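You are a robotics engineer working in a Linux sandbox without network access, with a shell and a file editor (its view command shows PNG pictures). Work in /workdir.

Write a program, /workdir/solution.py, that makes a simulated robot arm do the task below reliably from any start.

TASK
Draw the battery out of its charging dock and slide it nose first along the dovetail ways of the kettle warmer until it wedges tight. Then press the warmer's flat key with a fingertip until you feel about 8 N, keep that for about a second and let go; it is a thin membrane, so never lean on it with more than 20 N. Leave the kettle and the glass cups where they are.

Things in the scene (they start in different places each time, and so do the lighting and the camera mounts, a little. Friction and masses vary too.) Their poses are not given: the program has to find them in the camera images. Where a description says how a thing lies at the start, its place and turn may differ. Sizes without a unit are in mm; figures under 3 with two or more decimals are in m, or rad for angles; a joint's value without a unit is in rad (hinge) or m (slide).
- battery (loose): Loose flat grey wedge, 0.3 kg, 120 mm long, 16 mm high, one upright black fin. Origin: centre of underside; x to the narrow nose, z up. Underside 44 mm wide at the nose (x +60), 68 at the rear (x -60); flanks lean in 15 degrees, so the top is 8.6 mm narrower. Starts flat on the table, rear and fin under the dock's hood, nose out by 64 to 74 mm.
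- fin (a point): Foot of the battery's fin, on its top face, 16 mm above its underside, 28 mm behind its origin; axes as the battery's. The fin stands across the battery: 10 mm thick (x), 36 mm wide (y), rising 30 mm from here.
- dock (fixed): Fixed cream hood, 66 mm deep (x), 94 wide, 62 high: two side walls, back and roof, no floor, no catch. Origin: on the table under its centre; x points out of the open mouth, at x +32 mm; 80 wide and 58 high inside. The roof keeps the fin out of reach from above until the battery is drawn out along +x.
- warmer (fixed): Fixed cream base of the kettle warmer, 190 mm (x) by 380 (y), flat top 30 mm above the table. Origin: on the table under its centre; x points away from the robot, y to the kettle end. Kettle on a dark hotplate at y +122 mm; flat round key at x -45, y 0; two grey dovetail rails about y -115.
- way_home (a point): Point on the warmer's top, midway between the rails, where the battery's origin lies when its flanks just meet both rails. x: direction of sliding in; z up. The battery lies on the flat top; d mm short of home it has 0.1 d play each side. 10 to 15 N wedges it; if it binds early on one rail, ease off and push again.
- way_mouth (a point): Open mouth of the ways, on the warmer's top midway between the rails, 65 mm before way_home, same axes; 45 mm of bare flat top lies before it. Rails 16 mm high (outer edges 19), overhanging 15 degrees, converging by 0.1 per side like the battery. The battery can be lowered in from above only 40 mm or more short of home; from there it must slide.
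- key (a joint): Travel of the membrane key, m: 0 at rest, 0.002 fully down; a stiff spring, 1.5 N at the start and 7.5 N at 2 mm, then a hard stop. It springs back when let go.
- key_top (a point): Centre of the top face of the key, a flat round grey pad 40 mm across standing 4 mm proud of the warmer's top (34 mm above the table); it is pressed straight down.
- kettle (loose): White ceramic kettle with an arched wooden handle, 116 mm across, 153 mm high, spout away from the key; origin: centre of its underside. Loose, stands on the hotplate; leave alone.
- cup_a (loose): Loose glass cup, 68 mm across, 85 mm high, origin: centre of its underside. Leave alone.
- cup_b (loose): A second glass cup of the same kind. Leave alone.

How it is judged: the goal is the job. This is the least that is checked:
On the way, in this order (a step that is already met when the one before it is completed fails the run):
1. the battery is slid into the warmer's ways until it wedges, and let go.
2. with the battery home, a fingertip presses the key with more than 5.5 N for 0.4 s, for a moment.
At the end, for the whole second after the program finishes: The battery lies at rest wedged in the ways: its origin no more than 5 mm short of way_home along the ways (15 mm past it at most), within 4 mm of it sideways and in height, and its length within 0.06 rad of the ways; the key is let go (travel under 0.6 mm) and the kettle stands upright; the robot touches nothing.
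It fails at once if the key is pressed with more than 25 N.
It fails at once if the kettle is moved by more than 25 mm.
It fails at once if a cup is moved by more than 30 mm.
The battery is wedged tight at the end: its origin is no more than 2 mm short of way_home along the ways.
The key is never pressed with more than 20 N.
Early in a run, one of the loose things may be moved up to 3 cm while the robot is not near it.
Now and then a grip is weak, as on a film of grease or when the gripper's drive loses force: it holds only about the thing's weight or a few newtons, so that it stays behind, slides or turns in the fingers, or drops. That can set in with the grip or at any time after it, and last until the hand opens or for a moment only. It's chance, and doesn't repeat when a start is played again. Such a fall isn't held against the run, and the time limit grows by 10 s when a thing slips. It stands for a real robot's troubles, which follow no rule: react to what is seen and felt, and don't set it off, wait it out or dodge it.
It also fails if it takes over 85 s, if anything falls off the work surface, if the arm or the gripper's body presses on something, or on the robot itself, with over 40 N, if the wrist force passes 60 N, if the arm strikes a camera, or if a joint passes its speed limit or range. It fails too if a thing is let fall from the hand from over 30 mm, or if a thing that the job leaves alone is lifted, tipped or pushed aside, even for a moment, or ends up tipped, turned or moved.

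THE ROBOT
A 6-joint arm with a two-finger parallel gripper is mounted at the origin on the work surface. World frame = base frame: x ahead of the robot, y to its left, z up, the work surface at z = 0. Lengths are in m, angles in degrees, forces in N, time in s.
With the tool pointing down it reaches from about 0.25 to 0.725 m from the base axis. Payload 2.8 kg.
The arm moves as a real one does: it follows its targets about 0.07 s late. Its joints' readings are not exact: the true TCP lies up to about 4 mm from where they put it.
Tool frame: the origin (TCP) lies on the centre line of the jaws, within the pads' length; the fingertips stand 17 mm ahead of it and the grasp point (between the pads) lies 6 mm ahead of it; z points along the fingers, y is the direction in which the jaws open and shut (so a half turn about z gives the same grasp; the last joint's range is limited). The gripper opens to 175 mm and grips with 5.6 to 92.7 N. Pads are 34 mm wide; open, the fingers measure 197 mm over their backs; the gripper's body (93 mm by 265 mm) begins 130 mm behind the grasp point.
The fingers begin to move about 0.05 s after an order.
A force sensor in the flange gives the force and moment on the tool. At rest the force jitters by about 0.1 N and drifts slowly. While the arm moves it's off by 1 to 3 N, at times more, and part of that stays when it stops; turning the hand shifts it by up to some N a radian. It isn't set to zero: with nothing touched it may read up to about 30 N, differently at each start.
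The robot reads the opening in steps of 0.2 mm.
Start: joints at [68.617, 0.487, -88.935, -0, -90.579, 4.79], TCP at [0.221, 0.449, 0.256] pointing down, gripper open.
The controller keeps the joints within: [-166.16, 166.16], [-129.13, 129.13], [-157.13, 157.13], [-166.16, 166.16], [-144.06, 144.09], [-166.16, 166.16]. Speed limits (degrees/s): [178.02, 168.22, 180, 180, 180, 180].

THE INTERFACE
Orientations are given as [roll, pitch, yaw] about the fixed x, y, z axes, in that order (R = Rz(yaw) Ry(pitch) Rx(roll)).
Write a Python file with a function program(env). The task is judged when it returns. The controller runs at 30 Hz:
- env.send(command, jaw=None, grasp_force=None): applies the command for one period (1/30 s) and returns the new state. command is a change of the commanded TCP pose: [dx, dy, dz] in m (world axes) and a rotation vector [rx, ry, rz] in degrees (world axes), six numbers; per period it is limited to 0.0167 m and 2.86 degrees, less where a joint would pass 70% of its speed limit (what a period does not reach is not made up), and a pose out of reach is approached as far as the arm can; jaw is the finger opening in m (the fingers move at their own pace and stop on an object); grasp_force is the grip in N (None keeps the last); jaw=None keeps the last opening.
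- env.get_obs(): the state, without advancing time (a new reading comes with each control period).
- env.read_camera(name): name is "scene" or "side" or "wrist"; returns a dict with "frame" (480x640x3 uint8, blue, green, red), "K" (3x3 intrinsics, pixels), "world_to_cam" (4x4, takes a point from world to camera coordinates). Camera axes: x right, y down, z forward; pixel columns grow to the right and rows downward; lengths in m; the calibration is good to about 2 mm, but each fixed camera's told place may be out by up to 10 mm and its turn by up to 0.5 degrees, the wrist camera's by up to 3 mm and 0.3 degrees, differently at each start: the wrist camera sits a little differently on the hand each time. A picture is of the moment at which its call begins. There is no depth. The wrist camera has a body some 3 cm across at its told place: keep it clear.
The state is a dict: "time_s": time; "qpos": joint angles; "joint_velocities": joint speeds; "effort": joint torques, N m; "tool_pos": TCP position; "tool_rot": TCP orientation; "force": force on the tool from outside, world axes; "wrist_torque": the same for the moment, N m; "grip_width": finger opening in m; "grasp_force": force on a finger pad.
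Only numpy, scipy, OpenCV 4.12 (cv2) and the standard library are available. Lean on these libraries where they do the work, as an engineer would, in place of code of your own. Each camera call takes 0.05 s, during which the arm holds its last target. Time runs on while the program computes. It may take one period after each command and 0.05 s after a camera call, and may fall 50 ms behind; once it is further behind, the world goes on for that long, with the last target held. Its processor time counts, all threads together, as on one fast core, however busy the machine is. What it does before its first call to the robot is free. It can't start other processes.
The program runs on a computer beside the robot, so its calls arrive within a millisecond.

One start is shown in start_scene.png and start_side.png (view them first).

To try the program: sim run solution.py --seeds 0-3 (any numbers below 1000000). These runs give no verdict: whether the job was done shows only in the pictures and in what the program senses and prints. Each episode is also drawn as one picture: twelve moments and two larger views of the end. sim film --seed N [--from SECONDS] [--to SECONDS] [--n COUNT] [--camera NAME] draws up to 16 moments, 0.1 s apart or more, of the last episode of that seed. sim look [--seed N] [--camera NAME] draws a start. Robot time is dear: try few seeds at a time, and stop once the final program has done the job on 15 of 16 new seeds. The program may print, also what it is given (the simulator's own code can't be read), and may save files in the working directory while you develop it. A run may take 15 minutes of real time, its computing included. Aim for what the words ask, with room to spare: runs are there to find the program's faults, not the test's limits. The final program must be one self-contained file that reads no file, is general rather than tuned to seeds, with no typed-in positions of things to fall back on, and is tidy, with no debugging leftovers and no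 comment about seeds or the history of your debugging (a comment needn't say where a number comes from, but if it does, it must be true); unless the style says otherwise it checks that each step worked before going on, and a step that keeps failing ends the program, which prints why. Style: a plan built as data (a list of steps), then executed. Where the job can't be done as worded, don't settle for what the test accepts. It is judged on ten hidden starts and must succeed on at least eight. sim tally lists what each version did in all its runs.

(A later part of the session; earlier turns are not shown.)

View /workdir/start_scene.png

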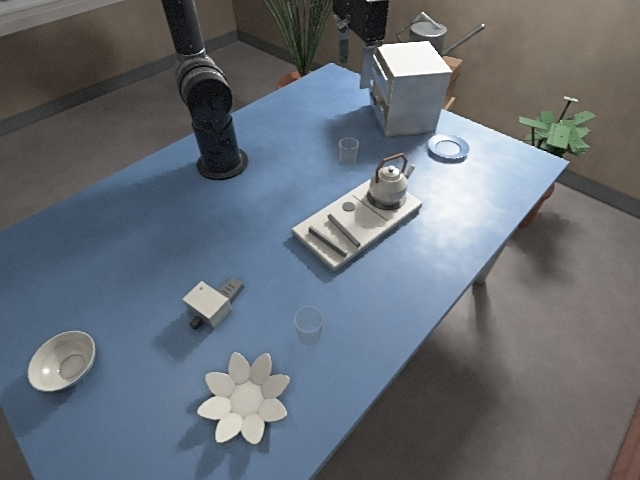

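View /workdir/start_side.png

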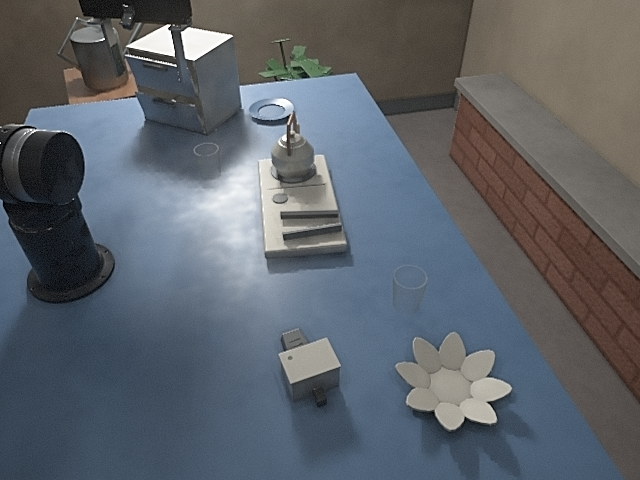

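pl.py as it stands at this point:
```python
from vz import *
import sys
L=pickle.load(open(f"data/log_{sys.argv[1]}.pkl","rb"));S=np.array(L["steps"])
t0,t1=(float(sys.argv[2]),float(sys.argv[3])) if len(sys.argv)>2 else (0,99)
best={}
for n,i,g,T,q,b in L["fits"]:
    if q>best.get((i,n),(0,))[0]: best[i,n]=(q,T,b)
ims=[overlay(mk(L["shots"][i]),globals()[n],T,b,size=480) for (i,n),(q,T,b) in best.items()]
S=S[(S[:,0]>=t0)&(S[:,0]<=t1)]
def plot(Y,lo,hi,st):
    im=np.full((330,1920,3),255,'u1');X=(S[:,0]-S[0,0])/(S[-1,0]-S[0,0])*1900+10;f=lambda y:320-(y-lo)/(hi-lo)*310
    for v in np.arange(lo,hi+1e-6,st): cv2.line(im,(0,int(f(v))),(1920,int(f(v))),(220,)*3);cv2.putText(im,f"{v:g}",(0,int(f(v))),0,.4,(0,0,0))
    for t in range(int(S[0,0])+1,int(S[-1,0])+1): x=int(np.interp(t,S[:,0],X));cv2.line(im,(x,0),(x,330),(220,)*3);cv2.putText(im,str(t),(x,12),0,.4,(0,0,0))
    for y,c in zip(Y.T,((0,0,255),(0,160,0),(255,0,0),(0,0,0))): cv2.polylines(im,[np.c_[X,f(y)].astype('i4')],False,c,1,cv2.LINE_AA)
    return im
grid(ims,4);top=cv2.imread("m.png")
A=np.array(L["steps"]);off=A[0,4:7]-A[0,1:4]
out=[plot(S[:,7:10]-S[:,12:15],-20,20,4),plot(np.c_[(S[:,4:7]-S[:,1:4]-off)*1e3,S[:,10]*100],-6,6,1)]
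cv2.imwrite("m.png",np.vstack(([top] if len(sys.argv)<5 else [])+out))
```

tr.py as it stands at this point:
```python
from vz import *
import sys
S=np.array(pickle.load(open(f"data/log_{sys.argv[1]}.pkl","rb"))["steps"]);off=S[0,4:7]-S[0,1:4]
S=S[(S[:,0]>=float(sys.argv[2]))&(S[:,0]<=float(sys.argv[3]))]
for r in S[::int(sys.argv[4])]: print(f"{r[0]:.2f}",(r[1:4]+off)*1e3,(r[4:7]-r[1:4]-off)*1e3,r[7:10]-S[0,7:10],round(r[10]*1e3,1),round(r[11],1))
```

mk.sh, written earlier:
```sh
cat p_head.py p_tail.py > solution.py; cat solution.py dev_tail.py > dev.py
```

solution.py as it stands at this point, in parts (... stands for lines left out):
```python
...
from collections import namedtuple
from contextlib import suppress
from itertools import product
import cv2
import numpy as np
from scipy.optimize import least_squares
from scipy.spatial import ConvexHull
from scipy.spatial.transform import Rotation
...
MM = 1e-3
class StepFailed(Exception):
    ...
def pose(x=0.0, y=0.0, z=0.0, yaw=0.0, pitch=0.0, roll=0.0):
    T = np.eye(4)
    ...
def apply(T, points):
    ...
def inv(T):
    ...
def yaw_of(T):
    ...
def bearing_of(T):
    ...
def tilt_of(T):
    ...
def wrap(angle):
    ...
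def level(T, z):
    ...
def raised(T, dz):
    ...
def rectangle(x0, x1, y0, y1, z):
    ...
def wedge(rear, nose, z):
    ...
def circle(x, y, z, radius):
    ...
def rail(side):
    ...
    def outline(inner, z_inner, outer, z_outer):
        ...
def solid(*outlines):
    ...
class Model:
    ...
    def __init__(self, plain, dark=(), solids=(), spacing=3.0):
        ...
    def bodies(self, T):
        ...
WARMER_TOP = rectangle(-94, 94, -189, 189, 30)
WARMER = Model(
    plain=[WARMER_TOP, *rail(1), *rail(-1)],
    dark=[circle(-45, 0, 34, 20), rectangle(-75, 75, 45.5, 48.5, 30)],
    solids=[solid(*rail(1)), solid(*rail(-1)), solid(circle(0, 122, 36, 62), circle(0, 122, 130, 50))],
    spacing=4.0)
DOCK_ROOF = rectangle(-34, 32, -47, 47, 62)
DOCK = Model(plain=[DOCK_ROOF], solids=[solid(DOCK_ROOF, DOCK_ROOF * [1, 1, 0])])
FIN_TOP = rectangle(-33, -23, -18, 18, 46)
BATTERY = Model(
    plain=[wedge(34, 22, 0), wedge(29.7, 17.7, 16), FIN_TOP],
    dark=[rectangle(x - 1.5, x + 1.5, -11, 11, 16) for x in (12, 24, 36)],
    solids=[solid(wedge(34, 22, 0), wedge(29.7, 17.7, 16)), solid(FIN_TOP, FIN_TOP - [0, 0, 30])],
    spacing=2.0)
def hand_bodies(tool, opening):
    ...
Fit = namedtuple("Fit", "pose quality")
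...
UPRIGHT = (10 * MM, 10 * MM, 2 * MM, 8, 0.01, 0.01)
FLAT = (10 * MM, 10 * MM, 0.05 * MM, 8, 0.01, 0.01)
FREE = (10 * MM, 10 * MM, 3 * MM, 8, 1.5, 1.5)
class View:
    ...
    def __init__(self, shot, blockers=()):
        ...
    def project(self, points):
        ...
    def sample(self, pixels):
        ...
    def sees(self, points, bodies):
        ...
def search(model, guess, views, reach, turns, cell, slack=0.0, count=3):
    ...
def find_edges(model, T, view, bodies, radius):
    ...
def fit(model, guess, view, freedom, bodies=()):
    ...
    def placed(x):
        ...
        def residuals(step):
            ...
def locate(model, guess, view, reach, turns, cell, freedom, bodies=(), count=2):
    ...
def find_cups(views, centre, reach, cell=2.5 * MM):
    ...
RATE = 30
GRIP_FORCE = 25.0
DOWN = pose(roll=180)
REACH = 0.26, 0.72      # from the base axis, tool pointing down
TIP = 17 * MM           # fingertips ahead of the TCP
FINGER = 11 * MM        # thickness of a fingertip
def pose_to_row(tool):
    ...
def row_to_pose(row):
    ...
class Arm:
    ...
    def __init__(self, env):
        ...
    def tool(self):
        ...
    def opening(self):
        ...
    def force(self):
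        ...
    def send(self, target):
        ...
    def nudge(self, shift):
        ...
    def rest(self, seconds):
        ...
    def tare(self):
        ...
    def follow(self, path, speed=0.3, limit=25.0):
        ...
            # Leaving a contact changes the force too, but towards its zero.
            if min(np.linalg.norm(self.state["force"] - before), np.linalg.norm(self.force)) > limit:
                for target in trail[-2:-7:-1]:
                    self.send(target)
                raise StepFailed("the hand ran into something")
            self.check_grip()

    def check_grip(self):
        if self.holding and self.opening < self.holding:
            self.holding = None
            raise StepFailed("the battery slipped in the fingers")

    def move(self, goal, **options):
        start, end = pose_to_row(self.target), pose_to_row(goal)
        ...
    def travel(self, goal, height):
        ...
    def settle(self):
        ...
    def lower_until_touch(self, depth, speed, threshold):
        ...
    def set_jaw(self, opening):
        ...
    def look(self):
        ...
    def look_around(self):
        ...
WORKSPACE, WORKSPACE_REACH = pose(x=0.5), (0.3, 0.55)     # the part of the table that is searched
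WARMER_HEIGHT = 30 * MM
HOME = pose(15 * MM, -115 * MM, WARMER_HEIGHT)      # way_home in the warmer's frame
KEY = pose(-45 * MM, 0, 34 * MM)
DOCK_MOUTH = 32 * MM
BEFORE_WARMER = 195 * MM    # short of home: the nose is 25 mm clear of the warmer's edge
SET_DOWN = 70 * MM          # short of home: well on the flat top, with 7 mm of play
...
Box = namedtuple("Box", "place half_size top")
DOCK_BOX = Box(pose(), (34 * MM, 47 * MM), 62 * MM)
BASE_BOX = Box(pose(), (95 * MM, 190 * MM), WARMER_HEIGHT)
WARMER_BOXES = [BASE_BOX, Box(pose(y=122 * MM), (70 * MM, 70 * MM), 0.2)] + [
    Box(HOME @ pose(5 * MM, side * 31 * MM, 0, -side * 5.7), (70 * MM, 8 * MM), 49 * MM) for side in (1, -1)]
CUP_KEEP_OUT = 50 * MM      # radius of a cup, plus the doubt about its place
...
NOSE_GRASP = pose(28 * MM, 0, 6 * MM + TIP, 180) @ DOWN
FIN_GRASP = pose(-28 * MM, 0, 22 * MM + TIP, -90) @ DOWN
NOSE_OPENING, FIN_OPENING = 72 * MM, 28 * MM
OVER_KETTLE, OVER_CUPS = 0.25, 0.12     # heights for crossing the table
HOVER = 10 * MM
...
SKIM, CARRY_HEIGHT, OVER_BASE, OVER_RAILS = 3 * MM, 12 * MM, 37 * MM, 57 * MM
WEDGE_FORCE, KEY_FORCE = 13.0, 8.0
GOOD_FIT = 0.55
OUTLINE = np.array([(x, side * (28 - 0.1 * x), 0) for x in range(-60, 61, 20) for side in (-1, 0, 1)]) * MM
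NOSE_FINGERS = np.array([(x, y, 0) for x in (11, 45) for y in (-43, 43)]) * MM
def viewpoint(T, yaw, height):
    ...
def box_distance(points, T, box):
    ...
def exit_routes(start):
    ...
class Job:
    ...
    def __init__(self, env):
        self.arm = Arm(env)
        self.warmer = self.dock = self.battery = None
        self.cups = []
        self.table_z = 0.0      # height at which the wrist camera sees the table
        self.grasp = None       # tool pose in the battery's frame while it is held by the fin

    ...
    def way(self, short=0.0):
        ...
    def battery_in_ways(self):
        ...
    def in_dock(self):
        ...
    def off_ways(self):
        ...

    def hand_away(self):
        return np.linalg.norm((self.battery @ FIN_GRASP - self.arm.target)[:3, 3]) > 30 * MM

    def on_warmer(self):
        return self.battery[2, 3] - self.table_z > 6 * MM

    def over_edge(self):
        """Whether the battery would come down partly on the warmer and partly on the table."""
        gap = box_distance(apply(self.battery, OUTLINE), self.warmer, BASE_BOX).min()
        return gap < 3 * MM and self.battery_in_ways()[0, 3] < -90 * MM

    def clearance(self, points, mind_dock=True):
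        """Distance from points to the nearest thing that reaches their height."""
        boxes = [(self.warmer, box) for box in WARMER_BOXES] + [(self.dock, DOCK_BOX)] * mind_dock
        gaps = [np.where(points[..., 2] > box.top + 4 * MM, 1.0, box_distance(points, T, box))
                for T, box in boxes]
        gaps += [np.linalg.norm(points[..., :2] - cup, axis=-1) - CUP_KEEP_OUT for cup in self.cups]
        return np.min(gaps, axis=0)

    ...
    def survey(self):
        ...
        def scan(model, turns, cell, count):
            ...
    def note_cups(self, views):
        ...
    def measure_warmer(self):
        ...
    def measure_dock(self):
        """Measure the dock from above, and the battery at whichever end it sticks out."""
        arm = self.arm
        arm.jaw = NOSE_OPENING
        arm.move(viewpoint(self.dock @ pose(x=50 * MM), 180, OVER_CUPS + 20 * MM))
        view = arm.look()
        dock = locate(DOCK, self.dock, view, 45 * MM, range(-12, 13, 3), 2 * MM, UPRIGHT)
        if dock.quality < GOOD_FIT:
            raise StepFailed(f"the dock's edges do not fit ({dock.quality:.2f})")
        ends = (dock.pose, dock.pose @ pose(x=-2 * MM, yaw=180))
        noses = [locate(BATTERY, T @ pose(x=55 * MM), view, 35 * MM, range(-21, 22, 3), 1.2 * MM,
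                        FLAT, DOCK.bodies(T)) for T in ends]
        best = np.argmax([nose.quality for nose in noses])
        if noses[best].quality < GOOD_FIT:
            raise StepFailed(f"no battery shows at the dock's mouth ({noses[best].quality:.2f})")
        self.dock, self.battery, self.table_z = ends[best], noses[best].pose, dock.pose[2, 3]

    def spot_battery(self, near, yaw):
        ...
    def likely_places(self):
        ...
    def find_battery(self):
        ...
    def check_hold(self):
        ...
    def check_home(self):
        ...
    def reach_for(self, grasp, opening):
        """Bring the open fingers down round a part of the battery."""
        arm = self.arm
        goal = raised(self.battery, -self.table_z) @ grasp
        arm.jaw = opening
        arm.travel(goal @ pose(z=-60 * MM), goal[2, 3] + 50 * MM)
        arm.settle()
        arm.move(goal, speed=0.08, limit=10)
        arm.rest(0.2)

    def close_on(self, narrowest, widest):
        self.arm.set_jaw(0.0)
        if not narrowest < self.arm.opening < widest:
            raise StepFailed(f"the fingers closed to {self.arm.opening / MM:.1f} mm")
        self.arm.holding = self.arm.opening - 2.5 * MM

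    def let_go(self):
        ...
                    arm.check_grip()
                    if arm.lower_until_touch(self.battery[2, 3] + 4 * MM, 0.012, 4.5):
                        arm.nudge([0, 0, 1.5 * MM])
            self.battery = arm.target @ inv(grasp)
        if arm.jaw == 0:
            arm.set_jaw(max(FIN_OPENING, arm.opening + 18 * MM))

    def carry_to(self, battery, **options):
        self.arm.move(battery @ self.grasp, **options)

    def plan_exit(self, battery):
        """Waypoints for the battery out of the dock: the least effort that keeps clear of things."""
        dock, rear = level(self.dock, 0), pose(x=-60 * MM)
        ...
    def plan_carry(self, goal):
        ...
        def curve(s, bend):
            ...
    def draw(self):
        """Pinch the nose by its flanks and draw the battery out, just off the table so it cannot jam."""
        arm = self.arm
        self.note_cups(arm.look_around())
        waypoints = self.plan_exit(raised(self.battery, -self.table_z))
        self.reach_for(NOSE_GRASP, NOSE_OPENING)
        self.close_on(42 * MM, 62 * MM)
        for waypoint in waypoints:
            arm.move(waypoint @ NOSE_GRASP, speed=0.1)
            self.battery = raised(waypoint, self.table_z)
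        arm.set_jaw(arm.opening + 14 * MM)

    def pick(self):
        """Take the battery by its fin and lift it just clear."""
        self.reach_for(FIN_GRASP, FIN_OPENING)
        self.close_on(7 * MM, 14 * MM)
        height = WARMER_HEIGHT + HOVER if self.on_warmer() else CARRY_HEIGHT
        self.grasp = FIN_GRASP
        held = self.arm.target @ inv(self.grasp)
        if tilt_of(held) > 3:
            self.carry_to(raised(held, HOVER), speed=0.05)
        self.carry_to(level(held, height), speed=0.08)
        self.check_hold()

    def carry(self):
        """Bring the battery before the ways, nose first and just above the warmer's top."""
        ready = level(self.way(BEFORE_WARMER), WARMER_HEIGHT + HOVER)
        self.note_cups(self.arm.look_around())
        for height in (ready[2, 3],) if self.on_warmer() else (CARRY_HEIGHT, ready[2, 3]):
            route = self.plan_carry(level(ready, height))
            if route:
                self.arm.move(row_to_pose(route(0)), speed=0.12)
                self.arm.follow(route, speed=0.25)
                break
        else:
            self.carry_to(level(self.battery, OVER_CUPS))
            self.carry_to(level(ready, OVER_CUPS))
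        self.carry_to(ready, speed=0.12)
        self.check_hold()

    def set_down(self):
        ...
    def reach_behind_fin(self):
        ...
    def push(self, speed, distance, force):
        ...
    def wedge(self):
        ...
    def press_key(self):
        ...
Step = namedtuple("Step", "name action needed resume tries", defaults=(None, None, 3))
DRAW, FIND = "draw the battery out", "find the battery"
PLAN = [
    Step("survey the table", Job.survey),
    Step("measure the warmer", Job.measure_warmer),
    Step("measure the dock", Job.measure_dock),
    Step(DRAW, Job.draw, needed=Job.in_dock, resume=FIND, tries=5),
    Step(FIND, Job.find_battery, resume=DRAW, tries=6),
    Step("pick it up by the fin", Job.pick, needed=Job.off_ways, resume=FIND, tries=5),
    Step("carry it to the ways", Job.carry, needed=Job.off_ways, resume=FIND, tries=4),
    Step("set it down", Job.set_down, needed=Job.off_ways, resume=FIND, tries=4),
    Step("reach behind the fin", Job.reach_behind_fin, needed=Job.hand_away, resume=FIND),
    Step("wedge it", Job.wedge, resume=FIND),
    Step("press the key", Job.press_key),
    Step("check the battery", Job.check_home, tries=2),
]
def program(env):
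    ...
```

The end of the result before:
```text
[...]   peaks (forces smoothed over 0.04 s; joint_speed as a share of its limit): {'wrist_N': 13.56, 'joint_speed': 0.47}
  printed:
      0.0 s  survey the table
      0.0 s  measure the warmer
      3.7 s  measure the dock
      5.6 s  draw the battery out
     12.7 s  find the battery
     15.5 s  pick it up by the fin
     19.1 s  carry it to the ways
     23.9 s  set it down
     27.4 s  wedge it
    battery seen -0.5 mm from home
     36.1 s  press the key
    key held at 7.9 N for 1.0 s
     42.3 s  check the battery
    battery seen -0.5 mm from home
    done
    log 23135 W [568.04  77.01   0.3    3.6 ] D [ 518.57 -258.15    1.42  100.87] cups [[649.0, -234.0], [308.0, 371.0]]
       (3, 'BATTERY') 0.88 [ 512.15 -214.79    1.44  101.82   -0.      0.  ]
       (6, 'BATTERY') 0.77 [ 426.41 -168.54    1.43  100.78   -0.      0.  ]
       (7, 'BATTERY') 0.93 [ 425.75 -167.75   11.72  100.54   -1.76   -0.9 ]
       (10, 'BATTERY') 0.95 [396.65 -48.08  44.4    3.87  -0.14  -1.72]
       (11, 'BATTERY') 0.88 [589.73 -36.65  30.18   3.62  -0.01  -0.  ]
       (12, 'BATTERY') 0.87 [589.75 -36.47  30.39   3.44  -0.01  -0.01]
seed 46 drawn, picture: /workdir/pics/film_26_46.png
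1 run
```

```bash
cd /workdir; a=$(sim film --seed 46 --from 8 --to 13 --n 6 --camera wrist | awk '{print $2}'); b=$(sim film --seed 35 --from 8.5 --to 12 --n 6 --camera wrist| awk '{print $2}'); python3 pl.py 23135 7 14 x; python3 -c "
import cv2,numpy as np
im=[cv2.imread(f) for f in ('$a','$b','m.png')];w=1500
cv2.imwrite('m.png',np.vstack([cv2.resize(i,(w,i.shape[0]*w//i.shape[1])) for i in im]))"; python3 tr.py 20779 8 9.3 2
```

View /workdir/m.png

```text
8.02 [ 561.89 -238.55   27.11] [-0.17 -0.4   2.81] [0. 0. 0.] 72.0 0.0
8.08 [ 561.89 -238.55   24.9 ] [-0.11 -0.27  2.08] [ 0.38 -0.2   0.44] 72.0 0.0
8.15 [ 561.89 -238.55   23.54] [-0.07 -0.17  1.29] [1.01 0.05 0.82] 72.0 0.0
8.22 [ 561.89 -238.55   23.09] [-0.02 -0.14  0.48] [0.57 0.1  0.59] 72.0 0.0
8.28 [ 561.89 -238.55   23.09] [ 0.02 -0.1   0.07] [ 0.81 -0.13  1.03] 72.0 0.0
8.35 [ 561.89 -238.55   23.09] [ 0.08 -0.1   0.08] [ 0.31 -0.    0.99] 72.0 0.0
8.42 [ 561.89 -238.55   23.09] [ 0.09 -0.11  0.1 ] [ 0.71 -0.18  0.93] 72.0 0.0
8.48 [ 561.89 -238.55   23.09] [ 0.09 -0.1   0.09] [ 0.79 -0.11  1.17] 71.1 0.0
8.55 [ 561.89 -238.55   23.09] [ 0.1  -0.1   0.09] [ 0.52 -0.12  1.19] 60.0 0.0
8.62 [ 561.89 -238.55   23.09] [ 0.15 -0.09  0.05] [ 0.19 -0.11 -0.66] 47.9 24.0
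8.68 [ 561.89 -238.55   23.09] [ 0.15 -0.06  0.03] [ 0.29  0.07 -0.24] 47.9 23.8
8.75 [ 561.89 -238.55   23.65] [ 0.14 -0.07 -0.53] [ 0.41  0.12 -0.49] 47.9 23.8
8.82 [ 561.89 -238.55   24.92] [ 0.38  0.02 -1.57] [ 1.2   2.98 16.17] 47.3 26.0
8.88 [ 561.89 -238.55   25.94] [ 0.46  0.17 -2.46] [ 0.1   2.41 13.28] 46.9 25.8
8.95 [ 561.93 -238.25   26.09] [ 0.36 -0.02 -2.16] [-0.11  2.55 13.34] 46.1 25.8
9.02 [ 562.26 -235.97   26.08] [ 0.19 -1.94 -1.76] [-0.16  2.59 13.37] 45.3 25.8
9.08 [ 562.26 -235.97   26.08] [ 0.91 -0.71 -1.32] [ 1.41 -0.42  0.38] 45.5 0.0
9.15 [ 562.26 -235.97   26.08] [ 1.07 -0.05 -1.37] [-0.04  0.67  0.19] 56.1 0.0
9.22 [ 562.26 -235.97   26.08] [ 1.06 -0.03 -1.36] [ 0.37 -0.15  0.9 ] 61.6 0.0
9.28 [ 562.26 -235.97   26.08] [ 0.72  0.1  -1.34] [0.62 0.08 0.7 ] 62.9 0.0
```

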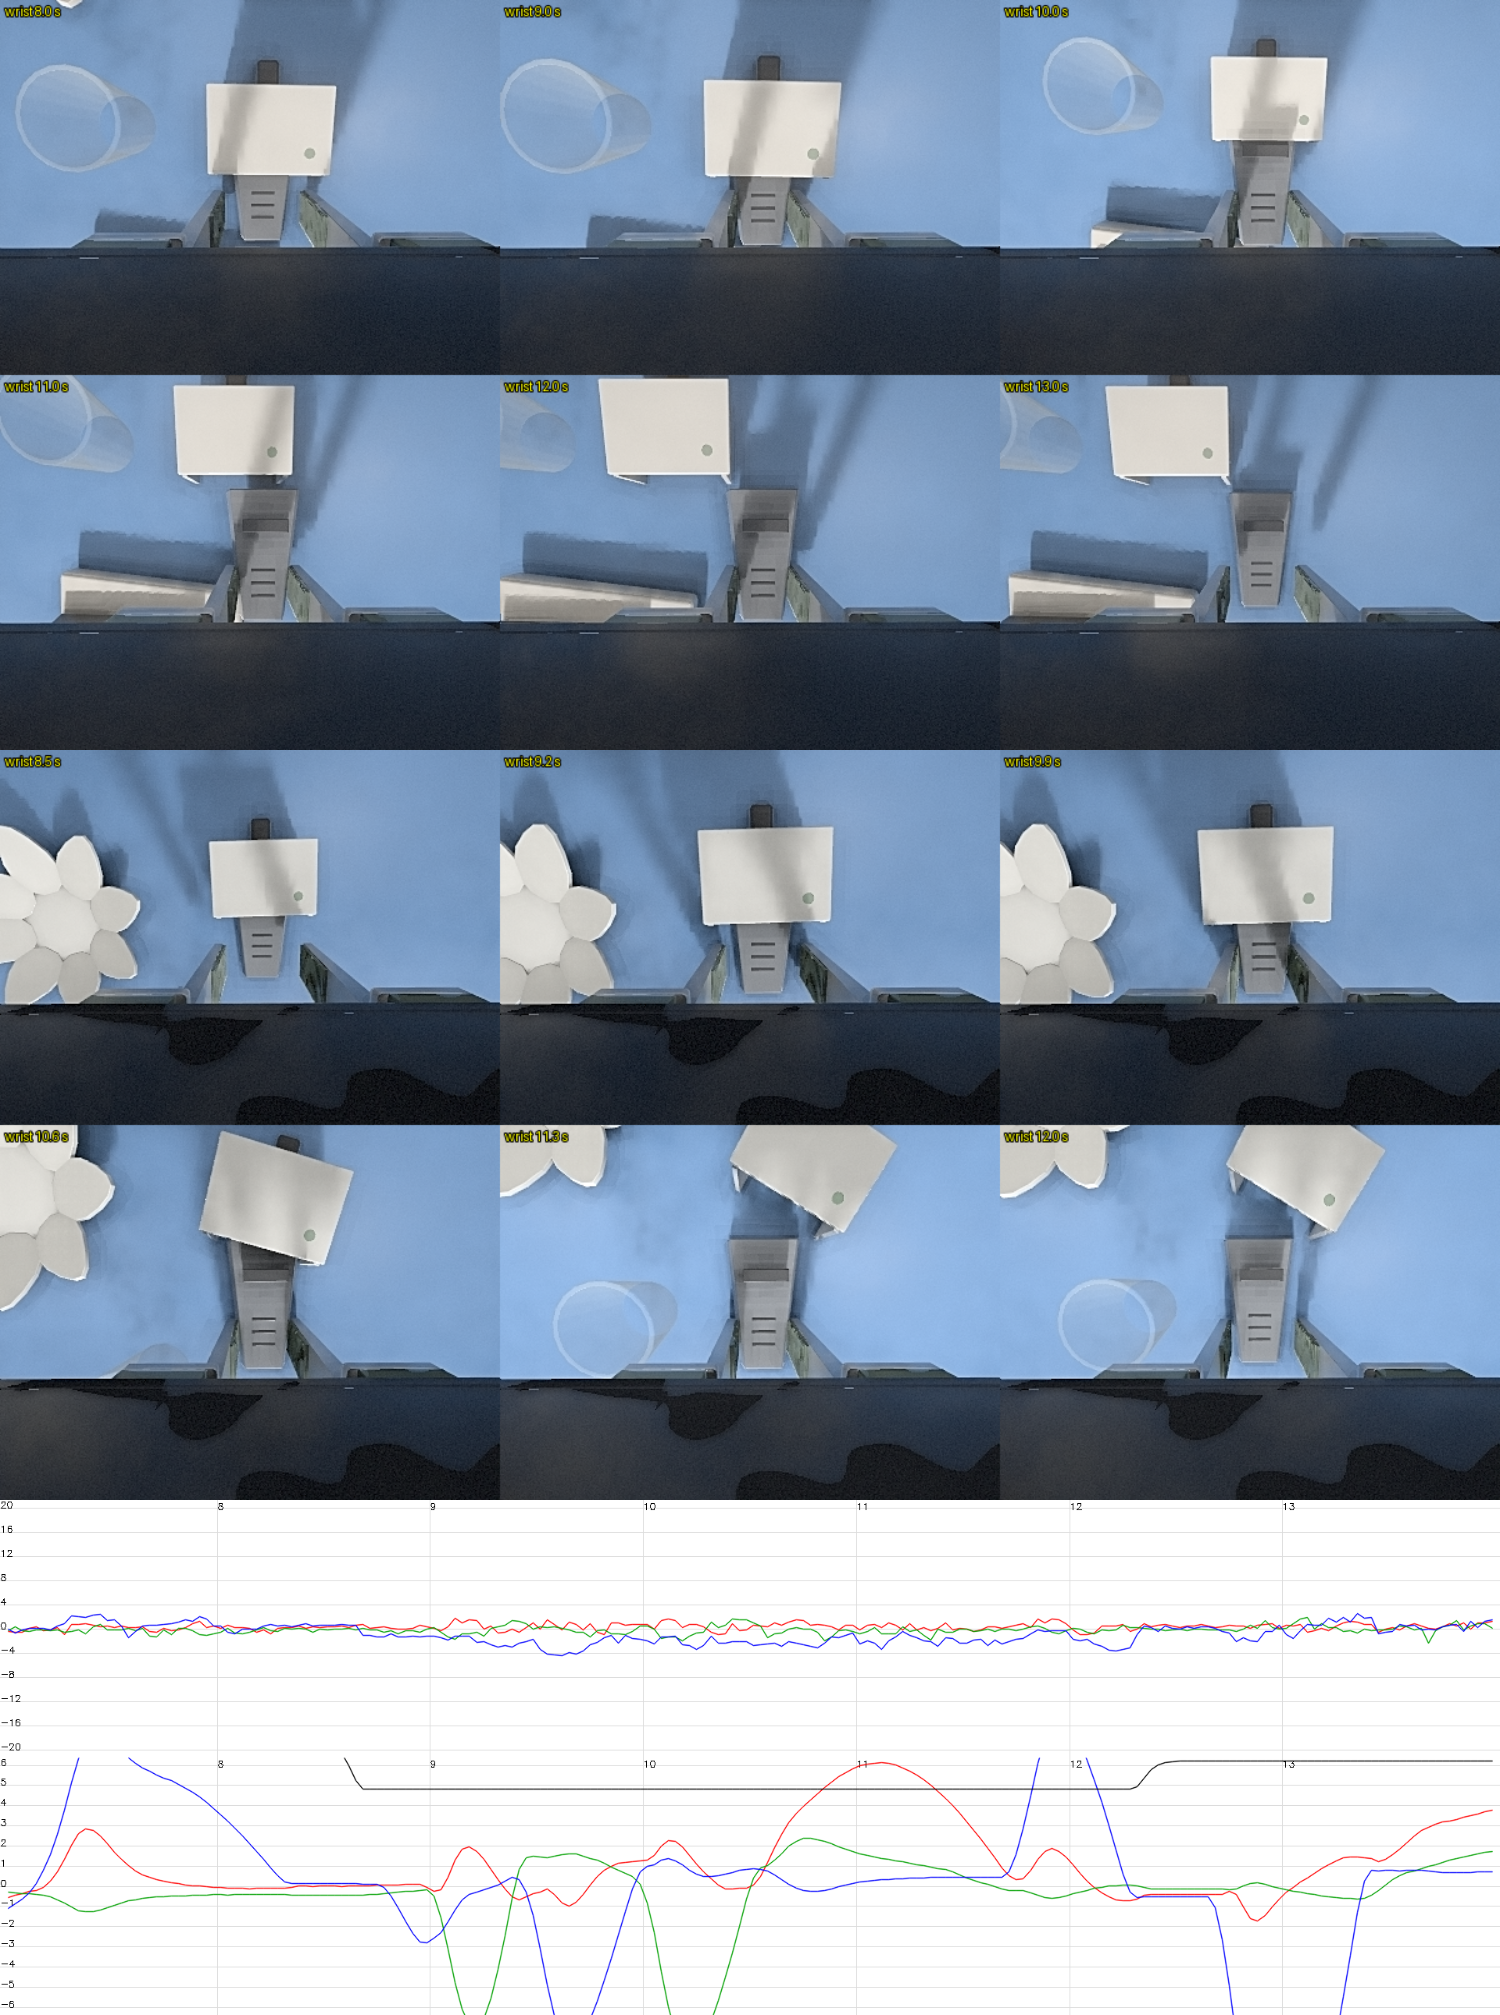

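```bash
cd /workdir; python3 - <<'E'
def rep(a,b):
    global s
    assert s.count(a)==1,a
    s=s.replace(a,b)
def span(a,b,t):
    global s
    i=s.index(a);j=s.index(b,i);s=s[:i]+t+s[j:]
s=open('p_tail.py').read()
span("    def close_on","    def carry_to",'''    def close_on(self, grasp, narrowest, widest):
        self.arm.set_jaw(0.0)
        if not narrowest < self.arm.opening < widest:
            raise StepFailed(f"the fingers closed to {self.arm.opening / MM:.1f} mm")
        self.arm.watch_grip()
        self.grasp = grasp

    def stand_down(self):
        """If the battery still hangs in the fingers, lower it until it rests on something."""
        arm = self.arm
        arm.tare()
        if arm.opening < 6 * MM:
            return
        arm.watch_grip()
        if self.over_edge():
            self.carry_to(level(self.way(BEFORE_WARMER), self.battery[2, 3]), speed=0.15)
            arm.tare()
        if arm.lower_until_touch(self.battery[2, 3] + 3 * MM, 0.012, 4.5):
            arm.nudge([0, 0, 1.5 * MM])

    def let_go(self):
        arm = self.arm
        if self.grasp is not None:
            self.battery = arm.target @ inv(self.grasp)
            if self.battery[2, 3] > 2 * SKIM:
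                with suppress(StepFailed):
                    self.stand_down()
            self.battery, self.grasp = arm.target @ inv(self.grasp), None
        if arm.jaw == 0:
            arm.set_jaw(max(FIN_OPENING, arm.opening + 14 * MM))

''')
rep('''    def check_grip(self):
''','''    def watch_grip(self):
        self.holding = self.opening - 2.5 * MM

    def check_grip(self):
''')
rep("self.close_on(42 * MM, 62 * MM)","self.close_on(NOSE_GRASP, 42 * MM, 62 * MM)")
rep('''            arm.move(waypoint @ NOSE_GRASP, speed=0.1)
            self.battery = raised(waypoint, self.table_z)
        arm.set_jaw(arm.opening + 14 * MM)
''','''            self.carry_to(waypoint, speed=0.1)
        self.let_go()
''')
rep('''        arm = self.arm
        self.note_cups(arm.look_around())''','''        self.note_cups(self.arm.look_around())''')
rep("self.close_on(7 * MM, 14 * MM)","self.close_on(FIN_GRASP, 7 * MM, 14 * MM)")
rep("        self.grasp = FIN_GRASP\n","")
rep("while it is held by the fin","while it is held")
span("    def over_edge","    def clearance",'''    def over_edge(self):
        """Whether the battery, on its way into the mouth, is only partly over the warmer."""
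        x, y = self.battery_in_ways()[:2, 3]
        return -175 * MM < x < -90 * MM and abs(y) < 20 * MM

''')
open('p_tail.py','w').write(s)
E
sh mk.sh
(cat dev.py hook.py; cat <<'E'
_n=[0]
def _c(x,y,z):
    _n[0]+= z>0.0065
    return _n[0]>16
CASES=[(_c,15,0.075)]
E
) > dropD.py; sim run dropD.py --seeds 25 | grep -v "WARMER\|DOCK"
```

```text
seed 25: ran (56.14 s, 2.54 s of it while the program computed)
  peaks (forces smoothed over 0.04 s; joint_speed as a share of its limit): {'wrist_N': 25.73, 'joint_speed': 0.54}
  printed:
      0.0 s  survey the table
      0.0 s  measure the warmer
      3.9 s  measure the dock
      5.7 s  draw the battery out
       >> test release at -0.018 -0.125 0.007
    'draw the battery out' failed: the battery slipped in the fingers
     11.5 s  find the battery
    'find the battery' failed: the battery is still under the hood
     15.2 s  draw the battery out
     23.9 s  find the battery
     26.7 s  pick it up by the fin
     30.3 s  carry it to the ways
     35.1 s  set it down
     38.4 s  wedge it
    battery seen -0.5 mm from home
     47.1 s  press the key
    key held at 7.8 N for 1.0 s
     53.2 s  check the battery
    battery seen -0.5 mm from home
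    done
    log 16677 W [507.52  -0.03   0.27  -2.36] D [ 499.44 -341.27    0.99   91.41] cups [[730.0, -238.0], [308.0, 350.0], [306.0, 370.0]]
       (3, 'BATTERY') 0.83 [ 497.42 -301.68    0.99   91.74   -0.     -0.  ]
       (6, 'BATTERY') 0.86 [ 479.   -242.52   18.3   121.97  -15.01   -1.43]
       (9, 'BATTERY') 0.71 [ 339.   -240.35    1.     97.24   -0.     -0.  ]
       (10, 'BATTERY') 0.89 [ 338.18 -238.22   13.58   96.93   -0.56   -0.52]
       (13, 'BATTERY') 0.93 [ 324.51 -107.15   40.99   -1.9    -0.74   -0.98]
       (14, 'BATTERY') 0.9 [ 517.24 -115.43   30.03   -2.37   -0.01   -0.  ]
       (15, 'BATTERY') 0.94 [ 517.27 -115.45   30.31   -2.3    -0.01   -0.  ]
seed 25 drawn, picture: /workdir/pics/film_27_25.png
1 run
```

```bash
cd /workdir; python3 -m pyflakes solution.py 2>/dev/null; awk 'length>118' solution.py; md5sum solution.py; sim run solution.py --seeds 200-207 | grep -vE "^ +[0-9.]+ s  |printed"
```

```text
ec27e0a1f800deb0a82a1c29bdefd4ac  solution.py
seed 200: ran (43.83 s, 0.72 s of it while the program computed)
  peaks (forces smoothed over 0.04 s; joint_speed as a share of its limit): {'wrist_N': 13.84, 'joint_speed': 0.46}
    battery seen -0.5 mm from home
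    key held at 7.8 N for 1.0 s
    battery seen -0.4 mm from home
    done
seed 201: ran (54.79 s, 0.86 s of it while the program computed)
  peaks (forces smoothed over 0.04 s; joint_speed as a share of its limit): {'wrist_N': 13.58, 'joint_speed': 0.46}
    'draw the battery out' failed: the battery slipped in the fingers
    'find the battery' failed: the battery is still under the hood
    'pick it up by the fin' failed: the battery has shifted in the fingers
    battery seen -0.4 mm from home
    key held at 7.7 N for 1.0 s
    battery seen -0.4 mm from home
    done
seed 202: ran (44.86 s, 0.61 s of it while the program computed)
  peaks (forces smoothed over 0.04 s; joint_speed as a share of its limit): {'wrist_N': 13.47, 'joint_speed': 0.47}
    battery seen -0.2 mm from home
    key held at 7.9 N for 1.0 s
    battery seen -0.2 mm from home
    done
seed 203: ran (42.83 s, 1.02 s of it while the program computed)
  peaks (forces smoothed over 0.04 s; joint_speed as a share of its limit): {'wrist_N': 13.9, 'joint_speed': 0.46}
    battery seen -0.6 mm from home
    key held at 7.8 N for 1.0 s
    battery seen -0.5 mm from home
    done
seed 204: ran (45.36 s, 0.81 s of it while the program computed)
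  peaks (forces smoothed over 0.04 s; joint_speed as a share of its limit): {'wrist_N': 13.74, 'joint_speed': 0.46}
    battery seen -0.5 mm from home
    key held at 7.7 N for 1.0 s
    battery seen -0.5 mm from home
    done
seed 205: ran (44.31 s, 1.09 s of it while the program computed)
  peaks (forces smoothed over 0.04 s; joint_speed as a share of its limit): {'wrist_N': 13.86, 'joint_speed': 0.46}
    battery seen -0.3 mm from home
    key held at 7.9 N for 1.0 s
    battery seen -0.1 mm from home
    done
seed 206: ran (44.03 s, 0.62 s of it while the program computed)
  peaks (forces smoothed over 0.04 s; joint_speed as a share of its limit): {'wrist_N': 13.96, 'joint_speed': 0.46}
    battery seen -0.4 mm from home
    key held at 7.8 N for 1.0 s
    battery seen -0.4 mm from home
    done
seed 207: ran (43.53 s, 0.74 s of it while the program computed)
  peaks (forces smoothed over 0.04 s; joint_speed as a share of its limit): {'wrist_N': 13.51, 'joint_speed': 0.46}
    battery seen -0.4 mm from home
    key held at 7.9 N for 1.0 s
    battery seen -0.3 mm from home
    done
seed 200 drawn, picture: /workdir/pics/film_35_200.png
seed 201 drawn, picture: /workdir/pics/film_35_201.png
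seed 202 drawn, picture: /workdir/pics/film_35_202.png
seed 203 drawn, picture: /workdir/pics/film_35_203.png
seed 204 drawn, picture: /workdir/pics/film_35_204.png
seed 205 drawn, picture: /workdir/pics/film_35_205.png
seed 206 drawn, picture: /workdir/pics/film_35_206.png
seed 207 drawn, picture: /workdir/pics/film_35_207.png
8 run
```

```bash
cd /workdir; sim run solution.py --seeds 208-215 | grep -vE "^ +[0-9.]+ s  |printed|drawn"; python3 -c "
import cv2,numpy as np,glob
im=[]
for s in range(200,216):
    f=cv2.imread(glob.glob(f'pics/film_*_{s}.png')[0])
    t=np.hstack([f[:225,:300],f[450:675,900:],cv2.resize(f[675:,:600][60:285,150:450],(300,225))]);im.append(cv2.putText(t,str(s),(5,215),0,.6,(0,255,255),2))
cv2.imwrite('m.png',np.vstack([np.hstack(im[i:i+2]) for i in range(0,16,2)]))"
```

View /workdir/m.png

```text
seed 208: ran (57.44 s, 1.39 s of it while the program computed)
  peaks (forces smoothed over 0.04 s; joint_speed as a share of its limit): {'wrist_N': 14.26, 'joint_speed': 0.46}
    'draw the battery out' failed: the battery slipped in the fingers
    'find the battery' failed: the battery is still under the hood
    'pick it up by the fin' failed: the battery has shifted in the fingers
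    battery seen -0.5 mm from home
    key held at 7.6 N for 1.0 s
    battery seen -0.5 mm from home
    done
seed 209: ran (45.93 s, 0.72 s of it while the program computed)
  peaks (forces smoothed over 0.04 s; joint_speed as a share of its limit): {'wrist_N': 13.76, 'joint_speed': 0.46}
    battery seen -0.9 mm from home
    key held at 7.8 N for 1.0 s
    battery seen -1.0 mm from home
    done
seed 210: ran (45.59 s, 0.64 s of it while the program computed)
  peaks (forces smoothed over 0.04 s; joint_speed as a share of its limit): {'wrist_N': 13.61, 'joint_speed': 0.46}
    battery seen -0.5 mm from home
    key held at 7.7 N for 1.0 s
    battery seen -0.5 mm from home
    done
seed 211: ran (45.04 s, 0.96 s of it while the program computed)
  peaks (forces smoothed over 0.04 s; joint_speed as a share of its limit): {'wrist_N': 14.49, 'joint_speed': 0.46}
    battery seen -0.4 mm from home
    key held at 7.7 N for 1.0 s
    battery seen -0.4 mm from home
    done
seed 212: ran (43.48 s, 0.62 s of it while the program computed)
  peaks (forces smoothed over 0.04 s; joint_speed as a share of its limit): {'wrist_N': 13.54, 'joint_speed': 0.46}
    battery seen -0.3 mm from home
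    key held at 7.8 N for 1.0 s
    battery seen -0.3 mm from home
    done
seed 213: ran (50.6 s, 1.03 s of it while the program computed)
  peaks (forces smoothed over 0.04 s; joint_speed as a share of its limit): {'wrist_N': 13.41, 'joint_speed': 0.46}
    'draw the battery out' failed: the battery slipped in the fingers
    'find the battery' failed: the battery is still under the hood
    battery seen -0.3 mm from home
    key held at 7.7 N for 1.0 s
    battery seen -0.3 mm from home
    done
seed 214: ran (42.58 s, 0.73 s of it while the program computed)
  peaks (forces smoothed over 0.04 s; joint_speed as a share of its limit): {'wrist_N': 13.87, 'joint_speed': 0.44}
    battery seen -0.3 mm from home
    key held at 7.7 N for 1.0 s
    battery seen -0.3 mm from home
    done
seed 215: ran (48.33 s, 0.79 s of it while the program computed)
  peaks (forces smoothed over 0.04 s; joint_speed as a share of its limit): {'wrist_N': 13.85, 'joint_speed': 0.46}
    'draw the battery out' failed: the battery slipped in the fingers
    'find the battery' failed: the battery is still under the hood
    battery seen -0.5 mm from home
    key held at 7.7 N for 1.0 s
    battery seen -0.5 mm from home
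    done
8 run
```

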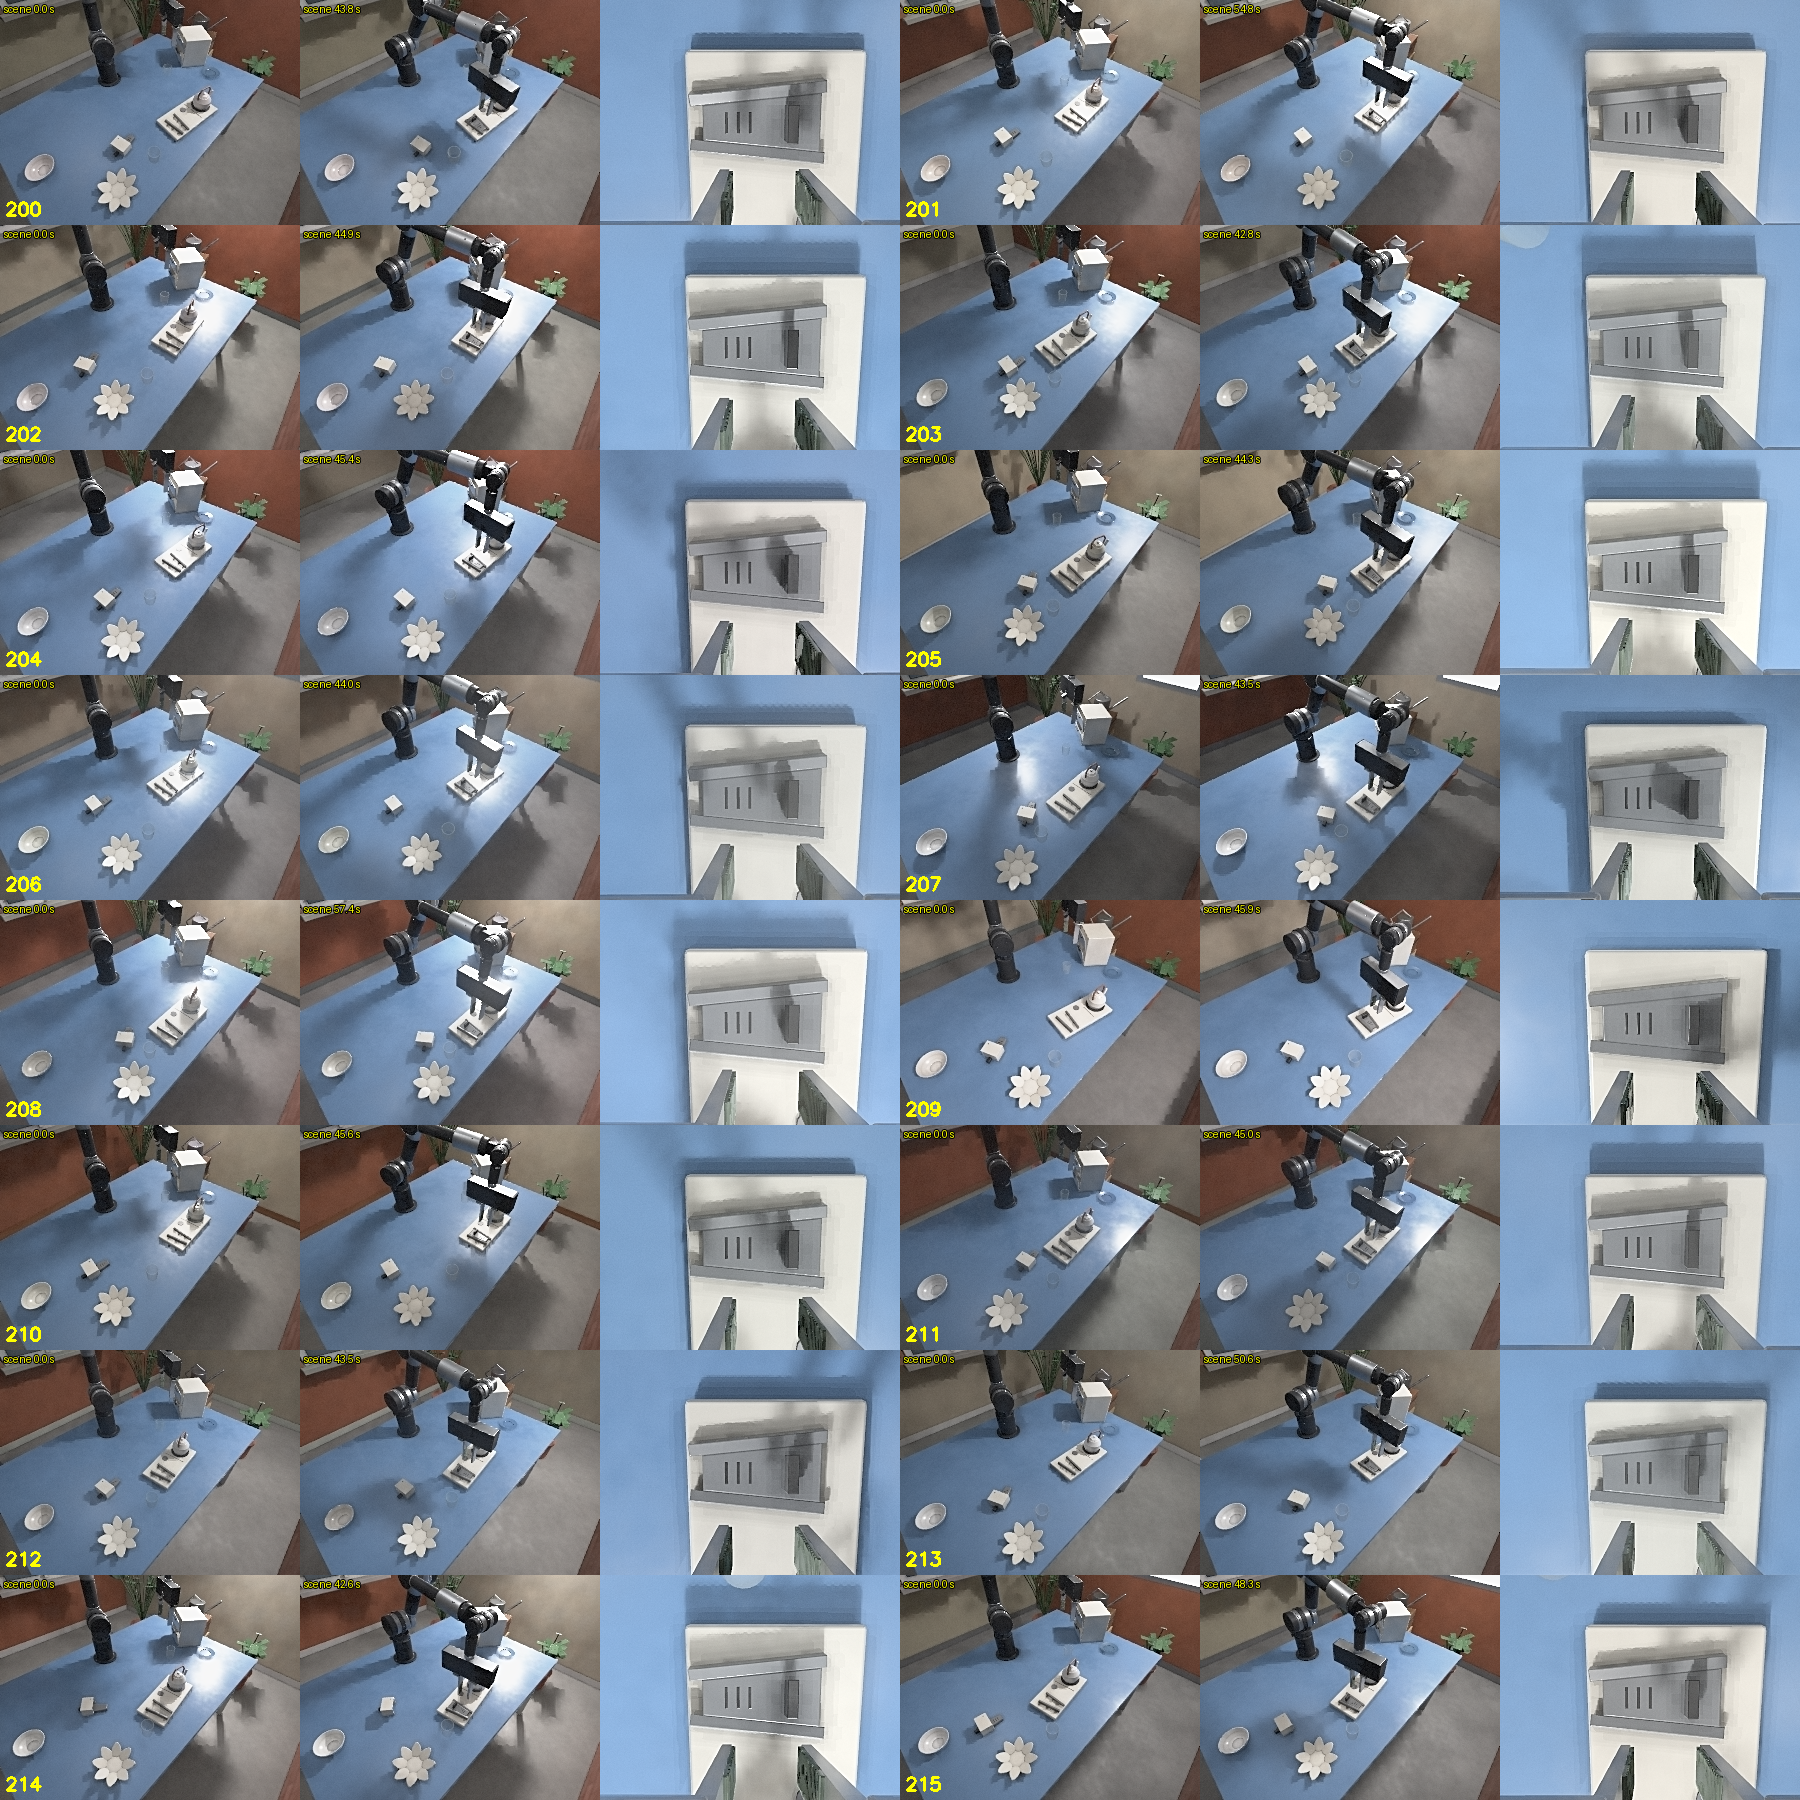

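```bash
cd /workdir; python3 -c "
import cv2,numpy as np,glob
im=[cv2.imread(glob.glob(f'pics/film_*_{s}.png')[0])[675:1000,720:1080] for s in range(200,216)]
cv2.imwrite('m.png',np.vstack([np.hstack(im[i:i+4]) for i in range(0,16,4)]))"; sim tally solution.py | tail -30; md5sum solution.py; grep -nE "open\(|pickle|seed" solution.py; sed -n 1,30p solution.py
```

View /workdir/m.png

```text
versions 1-3: 3 runs
version 4, dev.py: 4 runs, on seeds 1-4; peak wrist force 19 N, highest fall 0 mm, largest shift of a thing to be left alone 0 mm
version 5, dropA.py: 1 runs, on seeds 5; peak wrist force 18 N, highest fall 5 mm, largest shift of a thing to be left alone 0 mm
version 6, dropB.py: 1 runs, on seeds 6; peak wrist force 47 N, highest fall 23 mm, largest shift of a thing to be left alone 0 mm
version 7, dropB.py: 1 runs, on seeds 6; peak wrist force 14 N, highest fall 8 mm, largest shift of a thing to be left alone 0 mm
version 8, dev.py: 3 runs, on seeds 7-9; peak wrist force 14 N, highest fall 0 mm, largest shift of a thing to be left alone 0 mm
version 9, dropC.py: 1 runs, on seeds 10; peak wrist force 14 N, highest fall 4 mm, largest shift of a thing to be left alone 0 mm
version 10, solution.py: 4 runs, on seeds 100-103; peak wrist force 16 N, highest fall 0 mm, largest shift of a thing to be left alone 0 mm
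version 11, dev.py: 1 runs, on seeds 101; peak wrist force 16 N, highest fall 0 mm, largest shift of a thing to be left alone 0 mm
version 12, room.py: 4 runs, on seeds 25,35-36,46; peak wrist force 2 N, highest fall 0 mm, largest shift of a thing to be left alone 0 mm
version 13, dev.py: 3 runs, on seeds 35-36,46; peak wrist force 14 N, highest fall 0 mm, largest shift of a thing to be left alone 0 mm
version 14, dropD.py: 1 runs, on seeds 25; peak wrist force 26 N, highest fall 6 mm, largest shift of a thing to be left alone 0 mm
version 15, solution.py as it stands: 16 runs, on seeds 200-215; peak wrist force 14 N, highest fall 0 mm, largest shift of a thing to be left alone 0 mm
ec27e0a1f800deb0a82a1c29bdefd4ac  solution.py
"""Draw the battery from its dock, wedge it in the warmer's ways, press the key.

Things are found by fitting edge models to the pictures: roughly in the fixed
cameras, then closely in the wrist camera. Every contact is made by feel.
Lengths are in m, angles in degrees, forces in N; poses are 4x4 matrices.
"""
from collections import namedtuple
from contextlib import suppress
from itertools import product

import cv2
import numpy as np
from scipy.optimize import least_squares
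from scipy.spatial import ConvexHull
from scipy.spatial.transform import Rotation

cv2.setNumThreads(1)
MM = 1e-3


class StepFailed(Exception):
    """A step did not have the effect it should have."""


# ---------------------------------------------------------------- poses

def pose(x=0.0, y=0.0, z=0.0, yaw=0.0, pitch=0.0, roll=0.0):
    T = np.eye(4)
    T[:3, :3] = Rotation.from_euler("xyz", [roll, pitch, yaw], degrees=True).as_matrix()
    T[:3, 3] = x, y, z
```

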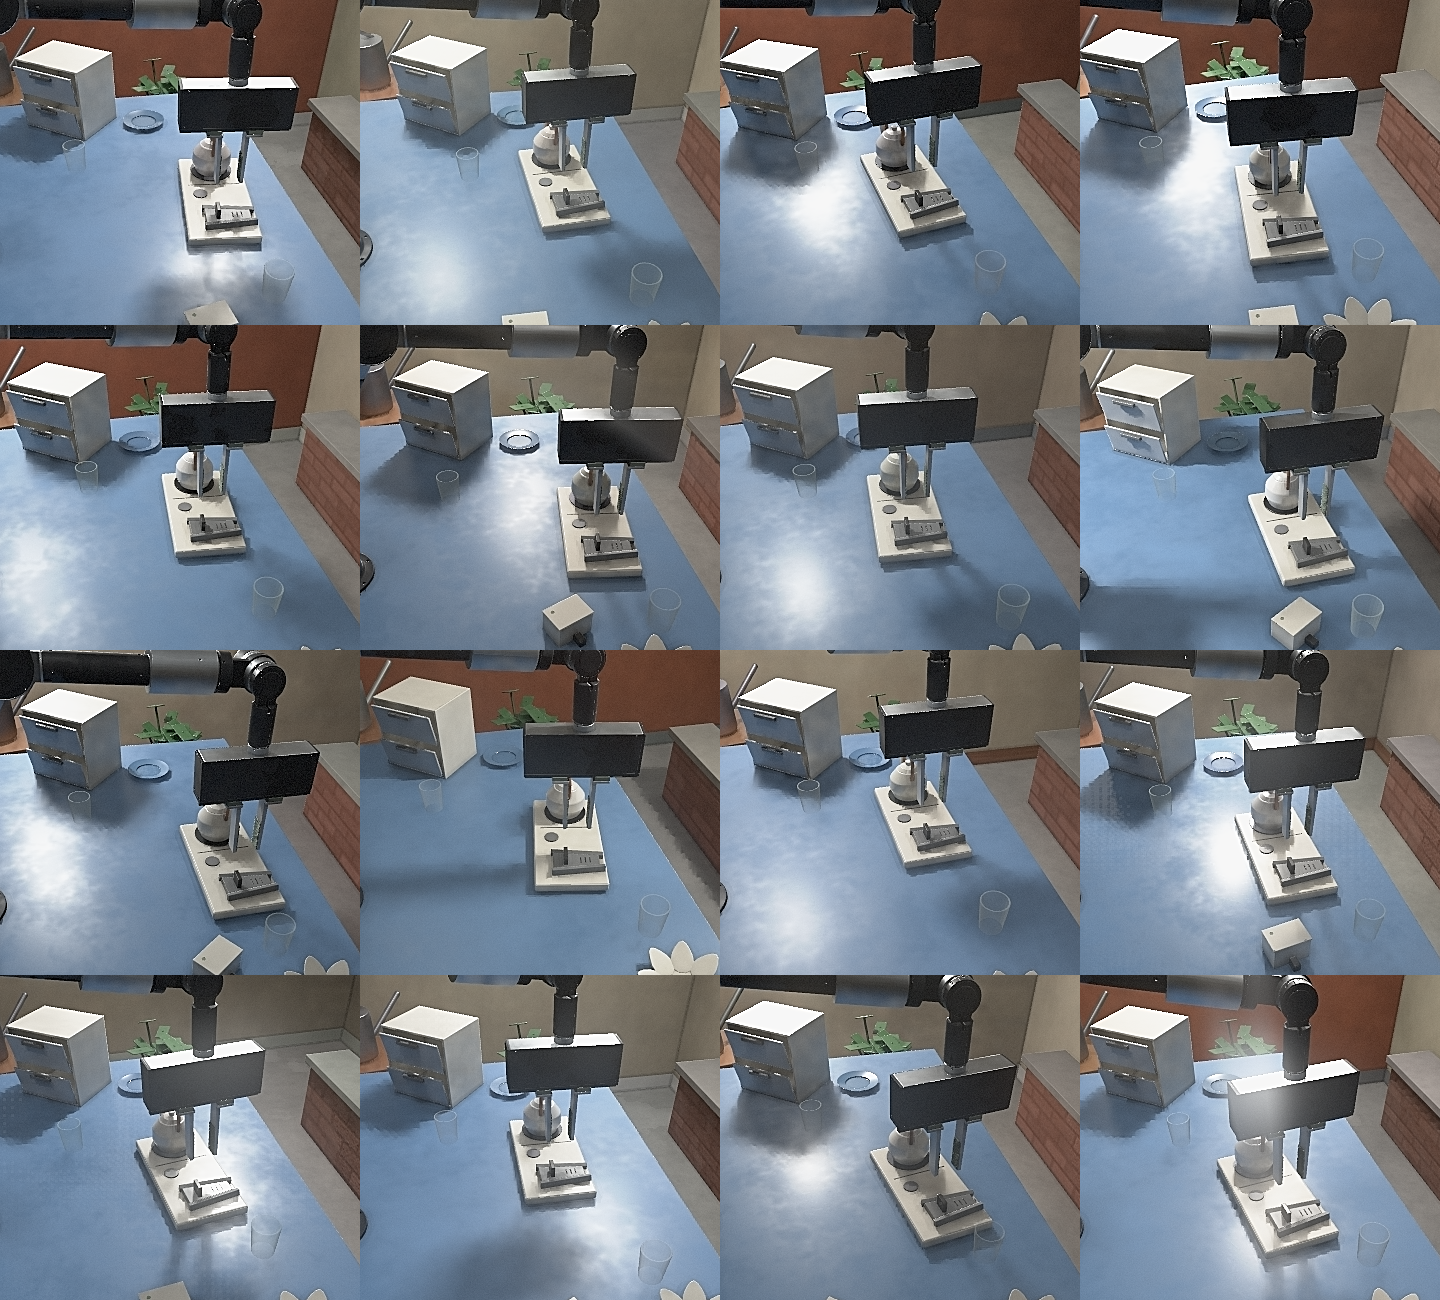

